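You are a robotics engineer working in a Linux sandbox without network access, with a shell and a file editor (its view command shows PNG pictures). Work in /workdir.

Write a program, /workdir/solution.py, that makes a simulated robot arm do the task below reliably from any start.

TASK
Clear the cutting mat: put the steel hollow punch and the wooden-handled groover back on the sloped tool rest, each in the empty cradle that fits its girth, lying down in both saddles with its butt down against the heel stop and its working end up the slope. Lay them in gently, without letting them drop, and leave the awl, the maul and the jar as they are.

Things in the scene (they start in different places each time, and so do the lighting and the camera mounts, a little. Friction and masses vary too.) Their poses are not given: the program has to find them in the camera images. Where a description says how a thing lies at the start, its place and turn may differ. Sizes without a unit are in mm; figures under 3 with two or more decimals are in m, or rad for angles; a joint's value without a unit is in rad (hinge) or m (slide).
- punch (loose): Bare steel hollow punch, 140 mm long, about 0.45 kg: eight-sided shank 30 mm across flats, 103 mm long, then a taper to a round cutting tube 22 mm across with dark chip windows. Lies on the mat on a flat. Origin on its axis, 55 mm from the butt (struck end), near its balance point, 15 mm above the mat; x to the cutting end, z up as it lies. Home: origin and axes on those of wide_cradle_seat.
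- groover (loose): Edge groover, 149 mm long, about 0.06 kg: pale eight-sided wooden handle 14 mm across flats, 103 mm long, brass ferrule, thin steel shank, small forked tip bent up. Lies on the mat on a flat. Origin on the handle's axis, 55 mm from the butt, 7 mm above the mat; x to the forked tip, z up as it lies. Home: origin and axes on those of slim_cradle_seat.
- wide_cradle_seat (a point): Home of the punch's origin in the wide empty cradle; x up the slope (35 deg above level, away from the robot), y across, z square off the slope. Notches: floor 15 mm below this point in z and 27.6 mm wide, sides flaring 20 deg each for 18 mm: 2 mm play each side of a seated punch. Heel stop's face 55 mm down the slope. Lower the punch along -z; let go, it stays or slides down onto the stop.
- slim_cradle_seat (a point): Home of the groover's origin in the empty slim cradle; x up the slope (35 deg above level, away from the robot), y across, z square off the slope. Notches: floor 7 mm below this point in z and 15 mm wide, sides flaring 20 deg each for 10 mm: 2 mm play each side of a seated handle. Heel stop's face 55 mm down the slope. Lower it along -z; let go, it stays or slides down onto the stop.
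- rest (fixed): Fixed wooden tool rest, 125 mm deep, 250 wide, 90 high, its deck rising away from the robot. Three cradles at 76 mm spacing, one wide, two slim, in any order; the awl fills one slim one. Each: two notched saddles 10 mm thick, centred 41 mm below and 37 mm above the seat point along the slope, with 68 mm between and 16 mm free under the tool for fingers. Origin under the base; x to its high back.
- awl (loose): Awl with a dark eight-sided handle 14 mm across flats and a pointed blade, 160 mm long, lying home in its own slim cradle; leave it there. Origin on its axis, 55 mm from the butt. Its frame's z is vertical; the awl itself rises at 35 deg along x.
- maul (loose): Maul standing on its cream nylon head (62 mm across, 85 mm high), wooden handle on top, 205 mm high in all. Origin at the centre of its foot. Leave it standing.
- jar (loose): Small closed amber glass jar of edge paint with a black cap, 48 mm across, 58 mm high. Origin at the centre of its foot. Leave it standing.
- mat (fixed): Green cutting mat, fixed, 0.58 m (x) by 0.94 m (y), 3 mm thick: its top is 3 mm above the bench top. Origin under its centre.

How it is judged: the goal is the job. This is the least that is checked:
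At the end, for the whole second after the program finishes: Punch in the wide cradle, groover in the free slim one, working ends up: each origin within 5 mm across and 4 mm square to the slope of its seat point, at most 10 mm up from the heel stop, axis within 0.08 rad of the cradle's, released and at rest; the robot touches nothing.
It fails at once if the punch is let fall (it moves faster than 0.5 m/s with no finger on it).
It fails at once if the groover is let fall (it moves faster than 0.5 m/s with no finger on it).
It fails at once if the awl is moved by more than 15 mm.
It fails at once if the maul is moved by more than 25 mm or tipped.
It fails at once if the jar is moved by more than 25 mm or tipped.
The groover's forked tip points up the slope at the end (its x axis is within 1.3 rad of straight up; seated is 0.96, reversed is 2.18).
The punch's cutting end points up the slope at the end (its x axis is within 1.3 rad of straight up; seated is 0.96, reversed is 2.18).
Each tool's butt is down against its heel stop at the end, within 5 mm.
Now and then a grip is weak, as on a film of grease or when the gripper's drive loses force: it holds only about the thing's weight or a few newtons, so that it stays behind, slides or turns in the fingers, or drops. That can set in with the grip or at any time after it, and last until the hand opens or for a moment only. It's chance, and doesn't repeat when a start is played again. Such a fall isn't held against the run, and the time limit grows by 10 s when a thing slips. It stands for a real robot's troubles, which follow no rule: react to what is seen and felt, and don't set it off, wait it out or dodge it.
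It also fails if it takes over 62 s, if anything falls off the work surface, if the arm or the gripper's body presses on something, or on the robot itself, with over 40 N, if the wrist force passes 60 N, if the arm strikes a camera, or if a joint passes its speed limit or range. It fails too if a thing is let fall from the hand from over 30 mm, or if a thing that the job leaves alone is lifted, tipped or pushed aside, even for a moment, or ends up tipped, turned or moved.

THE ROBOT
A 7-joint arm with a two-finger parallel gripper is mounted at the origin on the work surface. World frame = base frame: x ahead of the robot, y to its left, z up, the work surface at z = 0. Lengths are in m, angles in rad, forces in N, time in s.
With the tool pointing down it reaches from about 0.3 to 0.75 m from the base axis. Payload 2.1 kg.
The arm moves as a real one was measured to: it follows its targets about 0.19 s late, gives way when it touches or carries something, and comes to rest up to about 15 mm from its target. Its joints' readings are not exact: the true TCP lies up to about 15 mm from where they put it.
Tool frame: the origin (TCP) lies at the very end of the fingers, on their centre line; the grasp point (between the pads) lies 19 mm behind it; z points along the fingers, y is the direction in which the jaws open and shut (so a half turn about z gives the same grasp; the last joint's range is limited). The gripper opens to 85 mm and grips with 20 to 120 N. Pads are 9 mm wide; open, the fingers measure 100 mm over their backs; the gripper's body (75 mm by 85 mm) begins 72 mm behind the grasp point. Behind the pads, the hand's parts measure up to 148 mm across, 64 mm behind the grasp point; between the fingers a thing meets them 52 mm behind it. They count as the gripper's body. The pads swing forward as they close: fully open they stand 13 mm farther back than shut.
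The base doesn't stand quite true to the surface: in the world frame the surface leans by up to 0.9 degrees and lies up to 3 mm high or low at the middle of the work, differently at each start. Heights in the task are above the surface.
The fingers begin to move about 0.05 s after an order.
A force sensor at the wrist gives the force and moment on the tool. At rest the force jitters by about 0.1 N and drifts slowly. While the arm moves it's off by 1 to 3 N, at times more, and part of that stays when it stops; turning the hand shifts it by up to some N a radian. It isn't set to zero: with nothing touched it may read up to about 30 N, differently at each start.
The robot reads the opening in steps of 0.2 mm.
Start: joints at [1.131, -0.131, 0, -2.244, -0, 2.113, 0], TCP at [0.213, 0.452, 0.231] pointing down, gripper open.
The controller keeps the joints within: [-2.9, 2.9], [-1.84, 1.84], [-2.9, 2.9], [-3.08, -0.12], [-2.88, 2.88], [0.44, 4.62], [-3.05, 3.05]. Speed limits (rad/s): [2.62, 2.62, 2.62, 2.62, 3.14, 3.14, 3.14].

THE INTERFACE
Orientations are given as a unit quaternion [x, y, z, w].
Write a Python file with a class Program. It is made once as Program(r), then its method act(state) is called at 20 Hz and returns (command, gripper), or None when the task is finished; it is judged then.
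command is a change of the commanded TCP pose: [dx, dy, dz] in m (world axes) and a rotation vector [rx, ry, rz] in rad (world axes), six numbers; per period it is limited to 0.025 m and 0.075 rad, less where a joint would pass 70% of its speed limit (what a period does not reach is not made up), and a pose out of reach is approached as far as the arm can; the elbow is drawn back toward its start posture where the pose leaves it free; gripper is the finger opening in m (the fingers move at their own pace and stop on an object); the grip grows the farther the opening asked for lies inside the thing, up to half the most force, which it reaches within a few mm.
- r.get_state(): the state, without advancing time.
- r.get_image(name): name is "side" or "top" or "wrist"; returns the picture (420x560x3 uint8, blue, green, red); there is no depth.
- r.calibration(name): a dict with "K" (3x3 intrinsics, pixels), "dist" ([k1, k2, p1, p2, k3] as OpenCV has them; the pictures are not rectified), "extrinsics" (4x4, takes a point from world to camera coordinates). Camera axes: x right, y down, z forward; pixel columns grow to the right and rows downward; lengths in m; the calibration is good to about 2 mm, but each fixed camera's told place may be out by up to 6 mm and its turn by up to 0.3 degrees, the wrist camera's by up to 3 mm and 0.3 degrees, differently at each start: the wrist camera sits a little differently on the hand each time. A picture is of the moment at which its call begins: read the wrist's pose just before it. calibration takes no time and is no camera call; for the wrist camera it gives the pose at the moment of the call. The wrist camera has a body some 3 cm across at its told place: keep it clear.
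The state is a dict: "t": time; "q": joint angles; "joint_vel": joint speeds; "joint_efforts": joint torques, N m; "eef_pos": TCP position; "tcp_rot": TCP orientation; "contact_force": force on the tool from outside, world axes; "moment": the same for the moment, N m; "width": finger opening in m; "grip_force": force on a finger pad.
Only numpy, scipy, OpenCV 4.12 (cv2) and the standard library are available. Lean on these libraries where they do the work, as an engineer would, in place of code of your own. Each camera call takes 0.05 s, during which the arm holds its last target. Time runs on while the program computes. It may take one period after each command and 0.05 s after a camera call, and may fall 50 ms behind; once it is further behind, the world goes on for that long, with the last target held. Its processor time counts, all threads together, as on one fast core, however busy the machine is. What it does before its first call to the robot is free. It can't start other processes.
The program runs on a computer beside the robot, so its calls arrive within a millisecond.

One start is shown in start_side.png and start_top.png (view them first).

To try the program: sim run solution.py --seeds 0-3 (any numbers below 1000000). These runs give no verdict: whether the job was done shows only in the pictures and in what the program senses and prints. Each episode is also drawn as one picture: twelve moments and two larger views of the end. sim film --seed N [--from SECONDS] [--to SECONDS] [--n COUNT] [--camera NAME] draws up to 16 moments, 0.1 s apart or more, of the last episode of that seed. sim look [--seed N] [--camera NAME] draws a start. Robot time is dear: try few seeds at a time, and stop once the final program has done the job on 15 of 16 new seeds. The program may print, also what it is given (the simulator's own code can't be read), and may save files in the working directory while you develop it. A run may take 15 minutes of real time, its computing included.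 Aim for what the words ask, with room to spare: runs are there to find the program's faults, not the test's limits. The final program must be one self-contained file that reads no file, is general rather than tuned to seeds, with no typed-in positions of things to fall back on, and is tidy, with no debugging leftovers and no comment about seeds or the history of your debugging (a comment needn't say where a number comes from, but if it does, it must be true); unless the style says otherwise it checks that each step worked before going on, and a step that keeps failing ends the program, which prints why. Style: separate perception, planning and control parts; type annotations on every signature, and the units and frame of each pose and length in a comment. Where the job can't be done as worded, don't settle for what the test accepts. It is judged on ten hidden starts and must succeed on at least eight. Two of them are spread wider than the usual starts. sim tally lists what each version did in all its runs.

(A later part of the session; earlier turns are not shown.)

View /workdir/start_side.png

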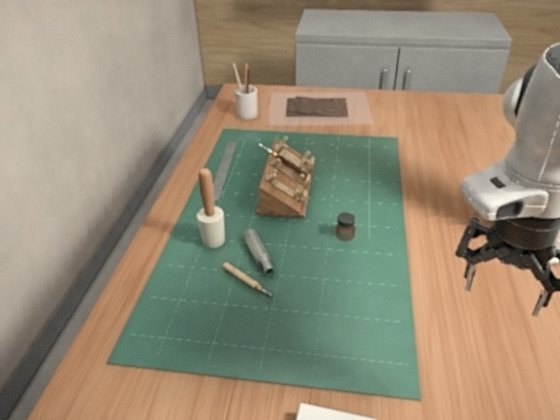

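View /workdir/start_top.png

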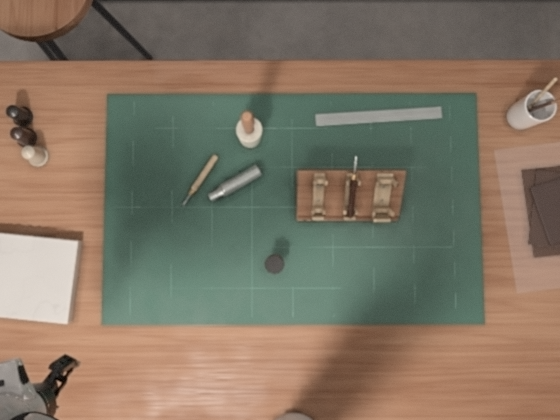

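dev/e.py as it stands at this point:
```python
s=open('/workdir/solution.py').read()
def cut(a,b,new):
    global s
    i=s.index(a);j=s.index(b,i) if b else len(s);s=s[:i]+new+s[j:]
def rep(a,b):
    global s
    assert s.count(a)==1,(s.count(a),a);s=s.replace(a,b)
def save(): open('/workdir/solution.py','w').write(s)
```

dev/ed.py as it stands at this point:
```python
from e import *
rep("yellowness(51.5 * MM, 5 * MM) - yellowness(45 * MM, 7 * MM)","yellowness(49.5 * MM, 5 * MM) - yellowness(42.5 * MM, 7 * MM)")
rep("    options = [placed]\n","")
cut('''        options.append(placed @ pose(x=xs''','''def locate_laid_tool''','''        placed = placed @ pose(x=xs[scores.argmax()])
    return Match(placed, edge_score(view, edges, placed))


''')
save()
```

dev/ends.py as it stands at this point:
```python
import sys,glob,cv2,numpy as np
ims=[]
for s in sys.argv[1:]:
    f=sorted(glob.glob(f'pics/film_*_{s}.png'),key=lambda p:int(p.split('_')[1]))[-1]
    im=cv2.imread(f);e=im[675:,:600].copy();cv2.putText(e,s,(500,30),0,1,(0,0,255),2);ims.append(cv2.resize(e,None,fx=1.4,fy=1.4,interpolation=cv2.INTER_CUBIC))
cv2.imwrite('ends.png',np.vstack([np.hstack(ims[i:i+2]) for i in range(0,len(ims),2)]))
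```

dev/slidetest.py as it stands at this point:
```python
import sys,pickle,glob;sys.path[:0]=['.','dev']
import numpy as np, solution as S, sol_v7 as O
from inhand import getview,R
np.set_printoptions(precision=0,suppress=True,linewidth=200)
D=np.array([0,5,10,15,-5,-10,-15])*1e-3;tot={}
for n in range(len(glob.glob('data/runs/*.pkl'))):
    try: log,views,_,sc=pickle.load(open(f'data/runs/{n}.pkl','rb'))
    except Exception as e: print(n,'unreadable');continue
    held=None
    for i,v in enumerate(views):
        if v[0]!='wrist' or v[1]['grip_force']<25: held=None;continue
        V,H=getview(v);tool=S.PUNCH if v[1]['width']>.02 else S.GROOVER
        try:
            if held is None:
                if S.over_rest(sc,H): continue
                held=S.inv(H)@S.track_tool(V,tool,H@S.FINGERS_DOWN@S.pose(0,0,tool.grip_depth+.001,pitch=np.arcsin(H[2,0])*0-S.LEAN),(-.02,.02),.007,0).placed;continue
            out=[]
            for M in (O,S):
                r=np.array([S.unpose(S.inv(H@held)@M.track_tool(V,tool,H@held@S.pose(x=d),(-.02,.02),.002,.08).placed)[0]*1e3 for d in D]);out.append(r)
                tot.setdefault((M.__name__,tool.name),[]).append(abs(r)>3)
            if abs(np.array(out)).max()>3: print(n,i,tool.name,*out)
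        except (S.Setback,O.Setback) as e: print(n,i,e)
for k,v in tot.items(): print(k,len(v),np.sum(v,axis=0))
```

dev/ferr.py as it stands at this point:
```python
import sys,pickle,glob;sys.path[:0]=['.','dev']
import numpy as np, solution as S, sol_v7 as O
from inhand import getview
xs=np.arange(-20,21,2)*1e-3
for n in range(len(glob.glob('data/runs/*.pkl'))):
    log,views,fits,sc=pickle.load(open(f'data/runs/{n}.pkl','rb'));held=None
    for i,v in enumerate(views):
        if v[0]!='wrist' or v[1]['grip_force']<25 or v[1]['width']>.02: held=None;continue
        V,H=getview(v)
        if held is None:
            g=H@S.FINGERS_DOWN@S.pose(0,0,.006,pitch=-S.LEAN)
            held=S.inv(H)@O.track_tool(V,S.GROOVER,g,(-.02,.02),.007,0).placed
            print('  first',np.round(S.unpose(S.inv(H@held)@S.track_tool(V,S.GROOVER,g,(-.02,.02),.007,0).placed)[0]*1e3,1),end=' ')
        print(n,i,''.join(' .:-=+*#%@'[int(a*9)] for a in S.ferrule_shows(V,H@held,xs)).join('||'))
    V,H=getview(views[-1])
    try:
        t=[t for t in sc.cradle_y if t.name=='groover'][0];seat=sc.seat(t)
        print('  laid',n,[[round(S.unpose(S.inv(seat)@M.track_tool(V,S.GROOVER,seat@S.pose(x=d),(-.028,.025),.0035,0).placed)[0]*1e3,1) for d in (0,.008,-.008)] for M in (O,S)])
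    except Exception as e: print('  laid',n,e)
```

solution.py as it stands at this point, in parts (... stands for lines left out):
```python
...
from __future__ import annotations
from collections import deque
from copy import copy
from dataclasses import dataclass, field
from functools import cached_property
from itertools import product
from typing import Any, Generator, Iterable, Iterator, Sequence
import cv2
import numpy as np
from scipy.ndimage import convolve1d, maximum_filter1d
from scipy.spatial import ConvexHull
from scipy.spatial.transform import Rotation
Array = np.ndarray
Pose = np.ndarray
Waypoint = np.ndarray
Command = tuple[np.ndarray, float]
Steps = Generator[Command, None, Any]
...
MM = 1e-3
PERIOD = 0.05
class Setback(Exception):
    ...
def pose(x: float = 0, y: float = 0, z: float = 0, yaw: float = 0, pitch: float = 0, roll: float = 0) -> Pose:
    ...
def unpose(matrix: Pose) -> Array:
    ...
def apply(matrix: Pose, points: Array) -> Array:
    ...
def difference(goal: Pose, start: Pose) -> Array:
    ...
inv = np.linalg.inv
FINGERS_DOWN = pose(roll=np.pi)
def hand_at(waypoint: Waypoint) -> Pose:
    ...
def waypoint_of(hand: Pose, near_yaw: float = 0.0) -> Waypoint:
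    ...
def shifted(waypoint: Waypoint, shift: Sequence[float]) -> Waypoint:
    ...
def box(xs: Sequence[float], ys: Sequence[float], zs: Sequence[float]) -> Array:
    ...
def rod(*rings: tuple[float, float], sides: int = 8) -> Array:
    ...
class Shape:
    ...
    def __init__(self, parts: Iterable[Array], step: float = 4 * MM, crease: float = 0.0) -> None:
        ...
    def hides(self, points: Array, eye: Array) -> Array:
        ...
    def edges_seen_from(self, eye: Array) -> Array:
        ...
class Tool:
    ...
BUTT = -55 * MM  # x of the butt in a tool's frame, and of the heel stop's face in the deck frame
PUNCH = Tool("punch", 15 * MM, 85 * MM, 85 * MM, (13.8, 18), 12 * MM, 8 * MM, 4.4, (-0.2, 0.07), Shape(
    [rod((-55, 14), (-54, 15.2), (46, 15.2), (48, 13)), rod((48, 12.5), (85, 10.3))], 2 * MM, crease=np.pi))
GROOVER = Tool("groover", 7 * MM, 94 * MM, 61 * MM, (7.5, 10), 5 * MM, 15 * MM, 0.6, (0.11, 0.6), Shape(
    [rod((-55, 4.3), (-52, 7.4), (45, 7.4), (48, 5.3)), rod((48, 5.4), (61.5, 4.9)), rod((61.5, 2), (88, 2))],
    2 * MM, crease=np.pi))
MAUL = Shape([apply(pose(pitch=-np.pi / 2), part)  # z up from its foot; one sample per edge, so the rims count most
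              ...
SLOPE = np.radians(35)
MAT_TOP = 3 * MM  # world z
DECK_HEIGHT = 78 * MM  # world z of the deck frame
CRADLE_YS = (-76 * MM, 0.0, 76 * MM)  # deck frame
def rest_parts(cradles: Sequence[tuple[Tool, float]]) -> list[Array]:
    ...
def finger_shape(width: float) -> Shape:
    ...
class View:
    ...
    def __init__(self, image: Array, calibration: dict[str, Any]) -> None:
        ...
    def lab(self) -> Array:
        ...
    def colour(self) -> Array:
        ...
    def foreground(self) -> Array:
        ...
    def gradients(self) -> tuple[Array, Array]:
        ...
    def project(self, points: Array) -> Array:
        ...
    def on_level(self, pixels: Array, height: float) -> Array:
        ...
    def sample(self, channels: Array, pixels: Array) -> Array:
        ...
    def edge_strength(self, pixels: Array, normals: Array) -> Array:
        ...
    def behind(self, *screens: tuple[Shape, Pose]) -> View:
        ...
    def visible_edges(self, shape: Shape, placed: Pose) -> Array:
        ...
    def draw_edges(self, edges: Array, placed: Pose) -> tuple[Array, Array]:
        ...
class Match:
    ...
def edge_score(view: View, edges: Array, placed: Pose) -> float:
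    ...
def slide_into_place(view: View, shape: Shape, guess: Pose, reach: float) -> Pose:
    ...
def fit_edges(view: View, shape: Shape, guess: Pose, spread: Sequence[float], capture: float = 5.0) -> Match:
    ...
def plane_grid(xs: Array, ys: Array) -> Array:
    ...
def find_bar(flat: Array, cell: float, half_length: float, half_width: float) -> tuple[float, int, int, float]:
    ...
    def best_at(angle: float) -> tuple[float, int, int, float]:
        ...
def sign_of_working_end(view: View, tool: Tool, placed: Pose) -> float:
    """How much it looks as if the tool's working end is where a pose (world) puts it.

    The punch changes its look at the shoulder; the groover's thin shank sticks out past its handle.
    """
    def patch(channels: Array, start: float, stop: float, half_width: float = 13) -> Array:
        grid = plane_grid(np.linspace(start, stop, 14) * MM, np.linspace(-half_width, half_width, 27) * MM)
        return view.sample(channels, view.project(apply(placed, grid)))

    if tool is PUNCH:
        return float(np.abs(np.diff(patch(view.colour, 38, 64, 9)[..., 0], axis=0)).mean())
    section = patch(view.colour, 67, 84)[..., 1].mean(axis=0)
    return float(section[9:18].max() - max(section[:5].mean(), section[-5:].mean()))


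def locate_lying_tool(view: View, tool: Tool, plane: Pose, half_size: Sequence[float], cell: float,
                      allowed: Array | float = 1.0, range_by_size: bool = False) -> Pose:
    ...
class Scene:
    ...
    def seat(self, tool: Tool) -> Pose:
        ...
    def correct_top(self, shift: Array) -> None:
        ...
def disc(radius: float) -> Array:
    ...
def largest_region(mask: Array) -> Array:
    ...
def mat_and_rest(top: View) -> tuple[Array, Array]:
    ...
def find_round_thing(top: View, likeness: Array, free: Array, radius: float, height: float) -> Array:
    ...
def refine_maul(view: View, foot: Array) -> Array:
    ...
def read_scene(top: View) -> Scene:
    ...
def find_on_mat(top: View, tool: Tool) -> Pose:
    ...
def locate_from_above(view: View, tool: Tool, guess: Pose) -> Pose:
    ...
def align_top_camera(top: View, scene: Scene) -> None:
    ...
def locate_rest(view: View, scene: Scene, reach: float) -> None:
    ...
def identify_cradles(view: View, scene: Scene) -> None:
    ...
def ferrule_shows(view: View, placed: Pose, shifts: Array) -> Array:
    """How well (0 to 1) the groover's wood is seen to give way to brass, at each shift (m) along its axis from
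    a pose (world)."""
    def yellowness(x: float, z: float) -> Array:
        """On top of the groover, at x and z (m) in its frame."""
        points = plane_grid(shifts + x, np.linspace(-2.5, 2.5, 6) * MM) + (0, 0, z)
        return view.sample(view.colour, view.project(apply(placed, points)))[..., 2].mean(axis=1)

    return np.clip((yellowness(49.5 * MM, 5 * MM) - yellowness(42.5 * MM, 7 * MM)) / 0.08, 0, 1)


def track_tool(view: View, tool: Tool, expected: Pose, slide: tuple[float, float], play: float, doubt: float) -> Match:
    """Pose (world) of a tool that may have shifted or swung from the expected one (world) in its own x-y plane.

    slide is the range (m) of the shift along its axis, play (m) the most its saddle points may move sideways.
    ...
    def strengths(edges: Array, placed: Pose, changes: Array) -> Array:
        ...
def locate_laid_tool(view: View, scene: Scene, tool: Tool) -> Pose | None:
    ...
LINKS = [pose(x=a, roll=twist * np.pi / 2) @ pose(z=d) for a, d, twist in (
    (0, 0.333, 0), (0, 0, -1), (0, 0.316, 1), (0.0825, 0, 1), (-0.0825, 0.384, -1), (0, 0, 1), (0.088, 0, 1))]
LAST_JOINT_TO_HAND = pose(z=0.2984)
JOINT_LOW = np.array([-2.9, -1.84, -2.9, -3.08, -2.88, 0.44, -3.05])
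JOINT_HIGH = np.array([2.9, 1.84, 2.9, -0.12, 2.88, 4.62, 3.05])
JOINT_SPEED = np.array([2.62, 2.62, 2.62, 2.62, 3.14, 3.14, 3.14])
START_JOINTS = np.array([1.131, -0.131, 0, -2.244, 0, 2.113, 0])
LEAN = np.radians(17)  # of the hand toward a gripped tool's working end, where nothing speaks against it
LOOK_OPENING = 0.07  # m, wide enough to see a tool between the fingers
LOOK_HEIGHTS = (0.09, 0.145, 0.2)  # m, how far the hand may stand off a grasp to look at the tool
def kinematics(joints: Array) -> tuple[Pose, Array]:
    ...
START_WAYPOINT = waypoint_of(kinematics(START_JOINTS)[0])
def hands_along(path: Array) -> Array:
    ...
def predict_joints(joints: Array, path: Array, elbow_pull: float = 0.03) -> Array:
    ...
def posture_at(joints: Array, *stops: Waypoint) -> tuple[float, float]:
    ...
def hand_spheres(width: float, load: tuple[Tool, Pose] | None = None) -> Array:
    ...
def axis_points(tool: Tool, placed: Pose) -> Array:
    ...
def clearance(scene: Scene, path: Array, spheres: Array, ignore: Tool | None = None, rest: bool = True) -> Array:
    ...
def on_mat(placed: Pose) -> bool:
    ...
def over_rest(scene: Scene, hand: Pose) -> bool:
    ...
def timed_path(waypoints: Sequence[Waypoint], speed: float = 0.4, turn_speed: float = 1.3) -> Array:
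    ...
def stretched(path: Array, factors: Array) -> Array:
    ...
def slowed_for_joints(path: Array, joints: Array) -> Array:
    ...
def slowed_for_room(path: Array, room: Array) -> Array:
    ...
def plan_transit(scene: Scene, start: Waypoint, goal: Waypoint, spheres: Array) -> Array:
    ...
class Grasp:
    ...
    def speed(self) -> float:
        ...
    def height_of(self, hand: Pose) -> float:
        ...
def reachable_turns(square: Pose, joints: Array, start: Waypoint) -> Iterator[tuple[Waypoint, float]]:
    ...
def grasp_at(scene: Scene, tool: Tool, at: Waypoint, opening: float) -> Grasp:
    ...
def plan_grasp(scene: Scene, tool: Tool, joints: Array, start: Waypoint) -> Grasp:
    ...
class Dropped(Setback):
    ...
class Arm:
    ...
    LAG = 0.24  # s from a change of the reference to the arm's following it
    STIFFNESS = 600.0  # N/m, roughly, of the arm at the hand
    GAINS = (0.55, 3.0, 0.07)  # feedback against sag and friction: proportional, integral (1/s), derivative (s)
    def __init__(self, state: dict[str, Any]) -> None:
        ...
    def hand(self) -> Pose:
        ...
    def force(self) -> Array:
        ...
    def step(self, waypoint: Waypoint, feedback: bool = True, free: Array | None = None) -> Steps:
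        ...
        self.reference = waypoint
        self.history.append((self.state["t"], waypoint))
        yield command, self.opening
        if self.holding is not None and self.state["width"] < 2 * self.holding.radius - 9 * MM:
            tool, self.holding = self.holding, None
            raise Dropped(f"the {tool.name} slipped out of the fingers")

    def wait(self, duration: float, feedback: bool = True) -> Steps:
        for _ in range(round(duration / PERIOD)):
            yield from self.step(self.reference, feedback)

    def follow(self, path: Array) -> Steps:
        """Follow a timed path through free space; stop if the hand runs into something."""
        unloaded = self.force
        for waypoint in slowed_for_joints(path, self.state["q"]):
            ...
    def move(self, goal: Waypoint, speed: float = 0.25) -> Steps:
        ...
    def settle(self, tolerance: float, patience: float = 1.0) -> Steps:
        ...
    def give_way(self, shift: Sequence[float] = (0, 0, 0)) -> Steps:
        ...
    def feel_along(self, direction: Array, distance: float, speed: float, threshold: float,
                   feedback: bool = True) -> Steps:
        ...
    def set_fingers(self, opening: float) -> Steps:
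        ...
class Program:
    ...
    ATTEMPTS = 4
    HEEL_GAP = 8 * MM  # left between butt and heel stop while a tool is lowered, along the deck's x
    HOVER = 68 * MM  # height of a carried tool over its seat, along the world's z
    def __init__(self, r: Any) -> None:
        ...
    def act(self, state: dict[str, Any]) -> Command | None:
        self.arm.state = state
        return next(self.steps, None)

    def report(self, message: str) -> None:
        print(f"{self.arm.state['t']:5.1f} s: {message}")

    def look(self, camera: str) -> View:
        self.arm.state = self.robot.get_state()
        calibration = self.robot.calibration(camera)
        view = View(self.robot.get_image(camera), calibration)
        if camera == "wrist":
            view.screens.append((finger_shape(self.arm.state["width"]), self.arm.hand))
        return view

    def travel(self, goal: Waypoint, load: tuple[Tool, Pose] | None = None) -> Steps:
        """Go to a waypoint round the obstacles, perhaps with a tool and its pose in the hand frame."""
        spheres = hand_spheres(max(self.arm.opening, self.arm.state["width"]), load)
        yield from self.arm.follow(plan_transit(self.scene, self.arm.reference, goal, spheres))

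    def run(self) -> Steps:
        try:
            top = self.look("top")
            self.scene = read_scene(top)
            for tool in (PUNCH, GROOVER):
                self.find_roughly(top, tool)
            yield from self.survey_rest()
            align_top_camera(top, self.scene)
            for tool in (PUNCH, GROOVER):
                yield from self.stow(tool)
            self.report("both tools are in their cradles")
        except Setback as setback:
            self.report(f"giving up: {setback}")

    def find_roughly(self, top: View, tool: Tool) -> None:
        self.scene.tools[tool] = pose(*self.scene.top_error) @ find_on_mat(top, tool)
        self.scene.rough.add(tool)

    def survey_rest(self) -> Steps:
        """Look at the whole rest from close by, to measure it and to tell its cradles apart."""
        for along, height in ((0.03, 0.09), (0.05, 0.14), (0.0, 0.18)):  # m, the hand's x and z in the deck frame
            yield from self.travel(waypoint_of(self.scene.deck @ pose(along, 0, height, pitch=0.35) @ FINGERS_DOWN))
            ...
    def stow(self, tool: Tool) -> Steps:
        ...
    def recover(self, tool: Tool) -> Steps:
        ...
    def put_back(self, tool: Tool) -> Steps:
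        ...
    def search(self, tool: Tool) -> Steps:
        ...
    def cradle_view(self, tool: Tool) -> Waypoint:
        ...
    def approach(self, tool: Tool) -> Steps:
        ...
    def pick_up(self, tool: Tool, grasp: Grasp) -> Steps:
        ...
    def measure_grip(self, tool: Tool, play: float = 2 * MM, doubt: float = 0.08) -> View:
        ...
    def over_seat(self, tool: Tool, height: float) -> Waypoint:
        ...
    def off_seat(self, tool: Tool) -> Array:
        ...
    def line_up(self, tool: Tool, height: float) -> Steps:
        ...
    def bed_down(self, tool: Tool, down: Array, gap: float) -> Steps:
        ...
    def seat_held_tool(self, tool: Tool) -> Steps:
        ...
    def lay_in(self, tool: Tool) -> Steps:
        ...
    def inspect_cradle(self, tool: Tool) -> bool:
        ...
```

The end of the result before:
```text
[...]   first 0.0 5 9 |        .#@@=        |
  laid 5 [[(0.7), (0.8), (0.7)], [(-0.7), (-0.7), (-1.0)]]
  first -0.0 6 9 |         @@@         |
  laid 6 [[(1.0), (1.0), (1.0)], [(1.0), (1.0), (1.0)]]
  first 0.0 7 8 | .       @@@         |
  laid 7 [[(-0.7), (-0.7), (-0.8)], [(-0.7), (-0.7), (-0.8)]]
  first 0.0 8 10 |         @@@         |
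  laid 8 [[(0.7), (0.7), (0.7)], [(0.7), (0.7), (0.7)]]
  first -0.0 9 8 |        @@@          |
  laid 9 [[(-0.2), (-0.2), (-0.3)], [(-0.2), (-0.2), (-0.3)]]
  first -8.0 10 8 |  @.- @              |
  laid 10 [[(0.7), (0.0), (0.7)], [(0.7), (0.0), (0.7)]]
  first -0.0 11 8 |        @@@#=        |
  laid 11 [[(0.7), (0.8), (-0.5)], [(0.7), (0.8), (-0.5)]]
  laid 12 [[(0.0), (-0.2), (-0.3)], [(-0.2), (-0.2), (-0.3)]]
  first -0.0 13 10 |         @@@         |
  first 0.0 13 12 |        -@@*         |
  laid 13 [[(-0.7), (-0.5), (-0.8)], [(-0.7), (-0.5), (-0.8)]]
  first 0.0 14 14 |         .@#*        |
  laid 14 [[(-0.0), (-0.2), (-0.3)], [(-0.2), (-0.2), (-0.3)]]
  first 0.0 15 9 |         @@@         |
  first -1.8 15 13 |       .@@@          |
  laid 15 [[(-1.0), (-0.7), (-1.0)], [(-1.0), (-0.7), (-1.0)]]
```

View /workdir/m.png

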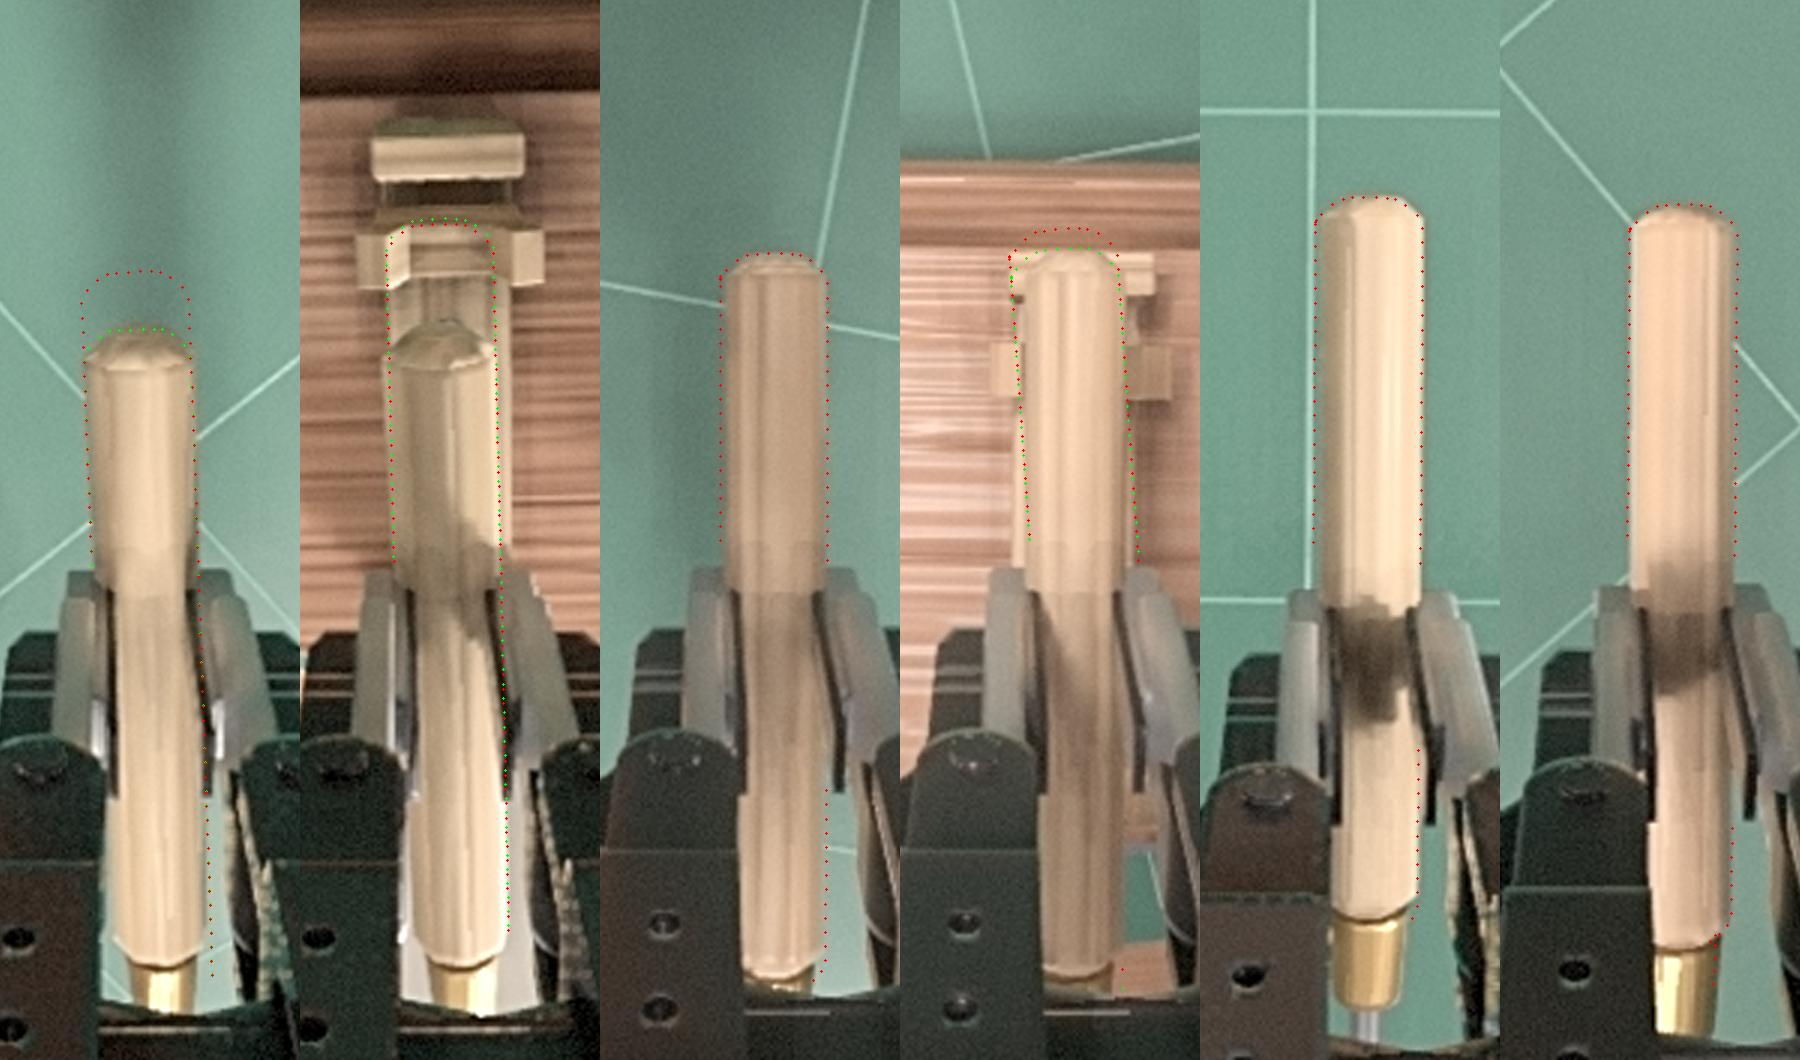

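```bash
cd /workdir && cat > dev/ed.py <<'EOF'
from e import *
rep('''    return np.clip((yellowness(49.5 * MM, 5 * MM) - yellowness(42.5 * MM, 7 * MM)) / 0.08, 0, 1)
''','''    steps = [yellowness(x * MM, 5 * MM) - yellowness((x - 7) * MM, 7 * MM) for x in (47, 49.5, 52)]
    return np.clip(np.max(steps, axis=0) / 0.08, 0, 1)
''')
rep('''"""How well (0 to 1) the groover's wood is seen to give way to brass, at each shift (m) along its axis from
    a pose (world)."""''','''"""How well (0 to 1) the groover's wood is seen to give way to brass about where it should, for each shift (m)
    along its axis from a pose (world)."""''')
save()
EOF
python3 dev/ed.py; sed -i 's/np.arcsin(H\[2,0\])\*0-S.LEAN/-S.waypoint_of(H)[4]/' dev/slidetest.py; sed -i 's/pitch=-S.LEAN/pitch=-S.waypoint_of(H)[4]/' dev/ferr.py
python3 dev/slidetest.py;python3 dev/ferr.py | sed 's/np.float64//g' | grep -E 'first|laid'
```

```text
1 4 punch [-0. -1. -1. -4. -0. -0. -0.] [-0. -1. -1. -4. -0. -0. -0.]
1 6 punch [ 0. -0. -7. -0. -0. -0. -0.] [ 0. -0. -7. -0. -0. -0. -0.]
1 10 groover [-0. -0. -6.  0.  0.  0.  0.] [-0. -0. -0.  0.  0.  0.  0.]
1 11 groover [ -0.  -0.  10.  15.   0.   0. -15.] [-0. -0. -0. -0.  0.  0.  1.]
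3 9 groover [  0.   1.  -0.   0.   0. -10.   1.] [ 0.  0. -0. -0.  0.  0.  0.]
4 10 groover [ 0.  1.  1.  1. -5.  1.  1.] [0. 1. 1. 1. 1. 1. 1.]
5 11 groover [  0.   1.   1.   1.   1. -10. -15.] [ 0.  1.  1.  1.  1.  1. -0.]
7 9 groover [  0.  -0.  -0.  -0.  -0.  -0. -15.] [ 0. -0. -0. -0. -0. -0. -0.]
8 11 groover [  0.  -0.  -0.  -0.  -0. -10.  -0.] [ 0. -0. -0. -0. -0. -0. -0.]
9 9 groover [  0.  -5.   1.   1.  -5.   1. -15.] [ 0. -5.  1.  1. -5.  1.  1.]
11 9 groover [  0.   0.   0.   0.  -0. -10.  -0.] [ 0.  0.  0.  0. -0. -0. -0.]
13 14 groover [  0.   1.   1.  15.   1.   1. -15.] [0. 1. 1. 1. 1. 1. 1.]
14 16 groover [ 0. -0. -1. 15. -0. -0. -0.] [ 0. -0. -1. -1. -0. -0. -0.]
15 10 groover [-16. -15.  -1.  -4. -16. -16. -15.] [ 0. -1. -1. -4. -5.  1. -4.]
('sol_v7', 'punch') 33 [0 0 1 1 0 0 0]
('solution', 'punch') 33 [0 0 1 1 0 0 0]
('sol_v7', 'groover') 27 [1 2 2 4 3 5 6]
('solution', 'groover') 27 [0 1 0 1 2 0 1]
  laid 0 the thing looked for is out of the camera's sight
  first -0.2 1 9 |        @@@@@%=      |
  laid 1 [[(0.2), (-0.7), (0.2)], [(0.2), (-0.7), (0.2)]]
  laid 2 the thing looked for is out of the camera's sight
  first -0.7 3 8 |       @::=          |
  laid 3 [[(0.0), (-1.0), (-0.8)], [(-1.0), (-1.0), (-0.8)]]
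  first 0.0 4 8 |        @@@@@.       |
  laid 4 [[(-0.7), (-0.7), (-0.8)], [(-0.7), (-0.7), (-0.8)]]
  first -0.0 5 9 |       ##@@@@        |
  laid 5 [[(0.7), (0.8), (0.7)], [(0.7), (0.8), (0.7)]]
  first 0.0 6 9 |       :@@@@@        |
  laid 6 [[(1.0), (1.0), (1.0)], [(1.0), (1.0), (1.0)]]
  first 0.0 7 8 |....    @@@@@*-      |
  laid 7 [[(-0.7), (-0.7), (-0.8)], [(-0.7), (-0.7), (-0.8)]]
  first 0.0 8 10 |       -@@@@@ .      |
  laid 8 [[(0.7), (0.7), (0.7)], [(0.7), (0.7), (0.7)]]
  first 0.0 9 8 |      -@@@@@..  =  @ |
  laid 9 [[(-0.2), (-0.2), (-0.3)], [(-0.2), (-0.2), (-0.3)]]
  first -0.5 10 8 |    .. @@@+-@#:+-*+  |
  laid 10 [[(0.7), (0.0), (0.7)], [(0.7), (0.0), (0.7)]]
  first -0.0 11 8 |       @@@@@@+       |
  laid 11 [[(0.7), (0.8), (-0.5)], [(0.7), (0.8), (-0.5)]]
  laid 12 [[(0.0), (-0.2), (-0.3)], [(-0.2), (-0.2), (-0.3)]]
  first 0.0 13 10 |       +#@@@@        |
  first 0.0 13 12 |       @@@@@@        |
  laid 13 [[(-0.7), (-0.5), (-0.8)], [(-0.7), (-0.5), (-0.8)]]
  first 0.0 14 14 |        %+@@*%       |
  laid 14 [[(-0.0), (-0.2), (-0.3)], [(-0.2), (-0.2), (-0.3)]]
  first -0.0 15 9 |       :@@@@@        |
  first -0.0 15 13 |                     |
  laid 15 [[(-1.0), (-0.7), (-1.0)], [(-1.0), (-0.7), (-1.0)]]
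```

```bash
cd /workdir && python3 - <<'EOF'
import ast,re
src=open('solution.py').read();t=ast.parse(src)
for n in ast.walk(t):
    if isinstance(n,ast.FunctionDef):
        if n.returns is None or any(a.annotation is None and a.arg!='self' for a in n.args.args+([n.args.vararg] if n.args.vararg else [])): print('unannotated',n.name)
        if not ast.get_docstring(n): print('no doc',n.name)
names=[n.name for n in ast.walk(t) if isinstance(n,(ast.FunctionDef,ast.ClassDef))]+[a.asname or a.name for n in ast.walk(t) if isinstance(n,(ast.Import,ast.ImportFrom)) for a in n.names]+[x.id for n in t.body if isinstance(n,ast.Assign) for x in n.targets if isinstance(x,ast.Name)]
print('unused',[n for n in names if len(re.findall(r'\b'+re.escape(n)+r'\b',src))<2])
print('long',[i for i,l in enumerate(src.splitlines(),1) if len(l)>120],len(src.splitlines()))
print(re.findall(r'(?i).*(?:seed|debug|todo|open\(|pickle|imwrite).*',src))
EOF
sed -n '/^def ferrule_shows/,/^def locate_laid_tool/p' solution.py
```

```text
no doc __init__
no doc lab
no doc best_at
no doc patch
no doc __init__
no doc wait
no doc __init__
no doc act
no doc report
no doc look
no doc run
no doc find_roughly
unused ['Program', 'act', 'annotations']
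long [] 1282
[]
def ferrule_shows(view: View, placed: Pose, shifts: Array) -> Array:
    """How well (0 to 1) the groover's wood is seen to give way to brass about where it should, for each shift (m)
    along its axis from a pose (world)."""
    def yellowness(x: float, z: float) -> Array:
        """On top of the groover, at x and z (m) in its frame."""
        points = plane_grid(shifts + x, np.linspace(-2.5, 2.5, 6) * MM) + (0, 0, z)
        return view.sample(view.colour, view.project(apply(placed, points)))[..., 2].mean(axis=1)

    steps = [yellowness(x * MM, 5 * MM) - yellowness((x - 7) * MM, 7 * MM) for x in (47, 49.5, 52)]
    return np.clip(np.max(steps, axis=0) / 0.08, 0, 1)


def track_tool(view: View, tool: Tool, expected: Pose, slide: tuple[float, float], play: float, doubt: float) -> Match:
    """Pose (world) of a tool that may have shifted or swung from the expected one (world) in its own x-y plane.

    slide is the range (m) of the shift along its axis, play (m) the most its saddle points may move sideways.
    Pale wood over pale wood shows faint edges, so a change is believed only if it raises the edge strength by
    doubt, and the groover's ferrule counts as well. Height and pitch hardly show and are kept.
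    """
    def strengths(edges: Array, placed: Pose, changes: Array) -> Array:
        """Mean edge strength after each change: x, y (m) and a small yaw (rad) in the tool's frame."""
        x, y, z = edges[:, 0].T[:, :, None]
        dx, dy, yaw = changes.T
        moved = np.stack(np.broadcast_arrays(x + dx - yaw * y, y + dy + yaw * x, z), axis=-1)
        return view.edge_strength(view.project(apply(placed, moved)), view.draw_edges(edges, placed)[1]).mean(axis=0)

    edges = view.visible_edges(tool.shape, expected)
    lengthwise = np.abs(edges[:, 1, 0]) > 0.9
    ys = np.arange(-play, play + 1e-6, 0.25 * MM)
    sideways = np.array([(0, 0, 0)] + [(0, (low + high) / 2, (high - low) / 0.08) for low, high in product(ys, ys)])
    scores = strengths(edges[lengthwise], expected, sideways)
    scores[0] += doubt
    placed = expected @ pose(*sideways[scores.argmax(), :2], yaw=sideways[scores.argmax(), 2])
    if not lengthwise.all():
        xs = np.r_[0, np.arange(*slide, 0.25 * MM)]
        scores = strengths(edges[~lengthwise], placed, np.outer(xs, (1, 0, 0)))
        scores[0] += 2 * doubt
        if tool is GROOVER:
            scores += 0.6 * ferrule_shows(view, placed, xs)
        placed = placed @ pose(x=xs[scores.argmax()])
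    return Match(placed, edge_score(view, edges, placed))


def locate_laid_tool(view: View, scene: Scene, tool: Tool) -> Pose | None:
```

```bash
cd /workdir && cat > dev/ed.py <<'EOF'
from e import *
rep('''half_width: float = 13) -> Array:
''','''half_width: float = 13) -> Array:
        """Values from x = start to stop and half_width to each side (mm, in the tool's frame)."""
''')
rep('''    def wait(self, duration: float, feedback: bool = True) -> Steps:
''','''    def wait(self, duration: float, feedback: bool = True) -> Steps:
        """Hold the reference for a duration (s)."""
''')
rep('''    def look(self, camera: str) -> View:
''','''    def look(self, camera: str) -> View:
        """Take a picture, noting where the hand is at that moment."""
''')
rep('''    def find_roughly(self, top: View, tool: Tool) -> None:
''','''    def find_roughly(self, top: View, tool: Tool) -> None:
        """Enter the tool's pose (world) in the scene, as the top camera sees it."""
''')
rep('''    def run(self) -> Steps:
''','''    def run(self) -> Steps:
        """The whole job. The punch goes first."""
''')
save()
EOF
python3 dev/ed.py; sim run solution.py --seeds 211,300-303; python3 dev/ends.py 300 301 302 303
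```

View /workdir/ends.png

```text
seed 211: ran (41.31 s, 1.26 s of it while the program computed)
  peaks (forces smoothed over 0.04 s; joint_speed as a share of its limit): {'wrist_N': 12.9, 'joint_speed': 0.53}
  printed:
     22.0 s: the punch is seated, 0.5 mm from the stop and -2.7 mm off centre
     40.0 s: the groover is seated, -0.7 mm from the stop and -1.5 mm off centre
     40.0 s: both tools are in their cradles
seed 300: ran (41.08 s, 0.88 s of it while the program computed)
  peaks (forces smoothed over 0.04 s; joint_speed as a share of its limit): {'wrist_N': 12.63, 'joint_speed': 0.53}
  printed:
     22.5 s: the punch is seated, 0.2 mm from the stop and -2.5 mm off centre
     39.7 s: the groover is seated, -0.5 mm from the stop and -2.0 mm off centre
     39.7 s: both tools are in their cradles
seed 301: ran (37.54 s, 0.89 s of it while the program computed)
  peaks (forces smoothed over 0.04 s; joint_speed as a share of its limit): {'wrist_N': 11.96, 'joint_speed': 0.54}
  printed:
     19.6 s: the punch is seated, -0.5 mm from the stop and -0.9 mm off centre
     36.2 s: the groover is seated, -0.2 mm from the stop and -1.9 mm off centre
     36.2 s: both tools are in their cradles
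seed 302: ran (13.54 s, 1.04 s of it while the program computed)
  peaks (forces smoothed over 0.04 s; joint_speed as a share of its limit): {'wrist_N': 55.92, 'joint_speed': 0.47}
  printed:
     11.3 s: the fingers came down on something
     12.2 s: giving up: the hand ran into something
seed 303: ran (39.21 s, 0.91 s of it while the program computed)
  peaks (forces smoothed over 0.04 s; joint_speed as a share of its limit): {'wrist_N': 14.67, 'joint_speed': 0.35}
  printed:
     19.6 s: the punch is seated, -0.7 mm from the stop and -2.5 mm off centre
     37.9 s: the groover is seated, -0.5 mm from the stop and -1.9 mm off centre
     37.9 s: both tools are in their cradles
seed 211 drawn, picture: /workdir/pics/film_36_211.png
seed 300 drawn, picture: /workdir/pics/film_36_300.png
seed 301 drawn, picture: /workdir/pics/film_36_301.png
seed 302 drawn, picture: /workdir/pics/film_36_302.png
seed 303 drawn, picture: /workdir/pics/film_36_303.png
5 run
```

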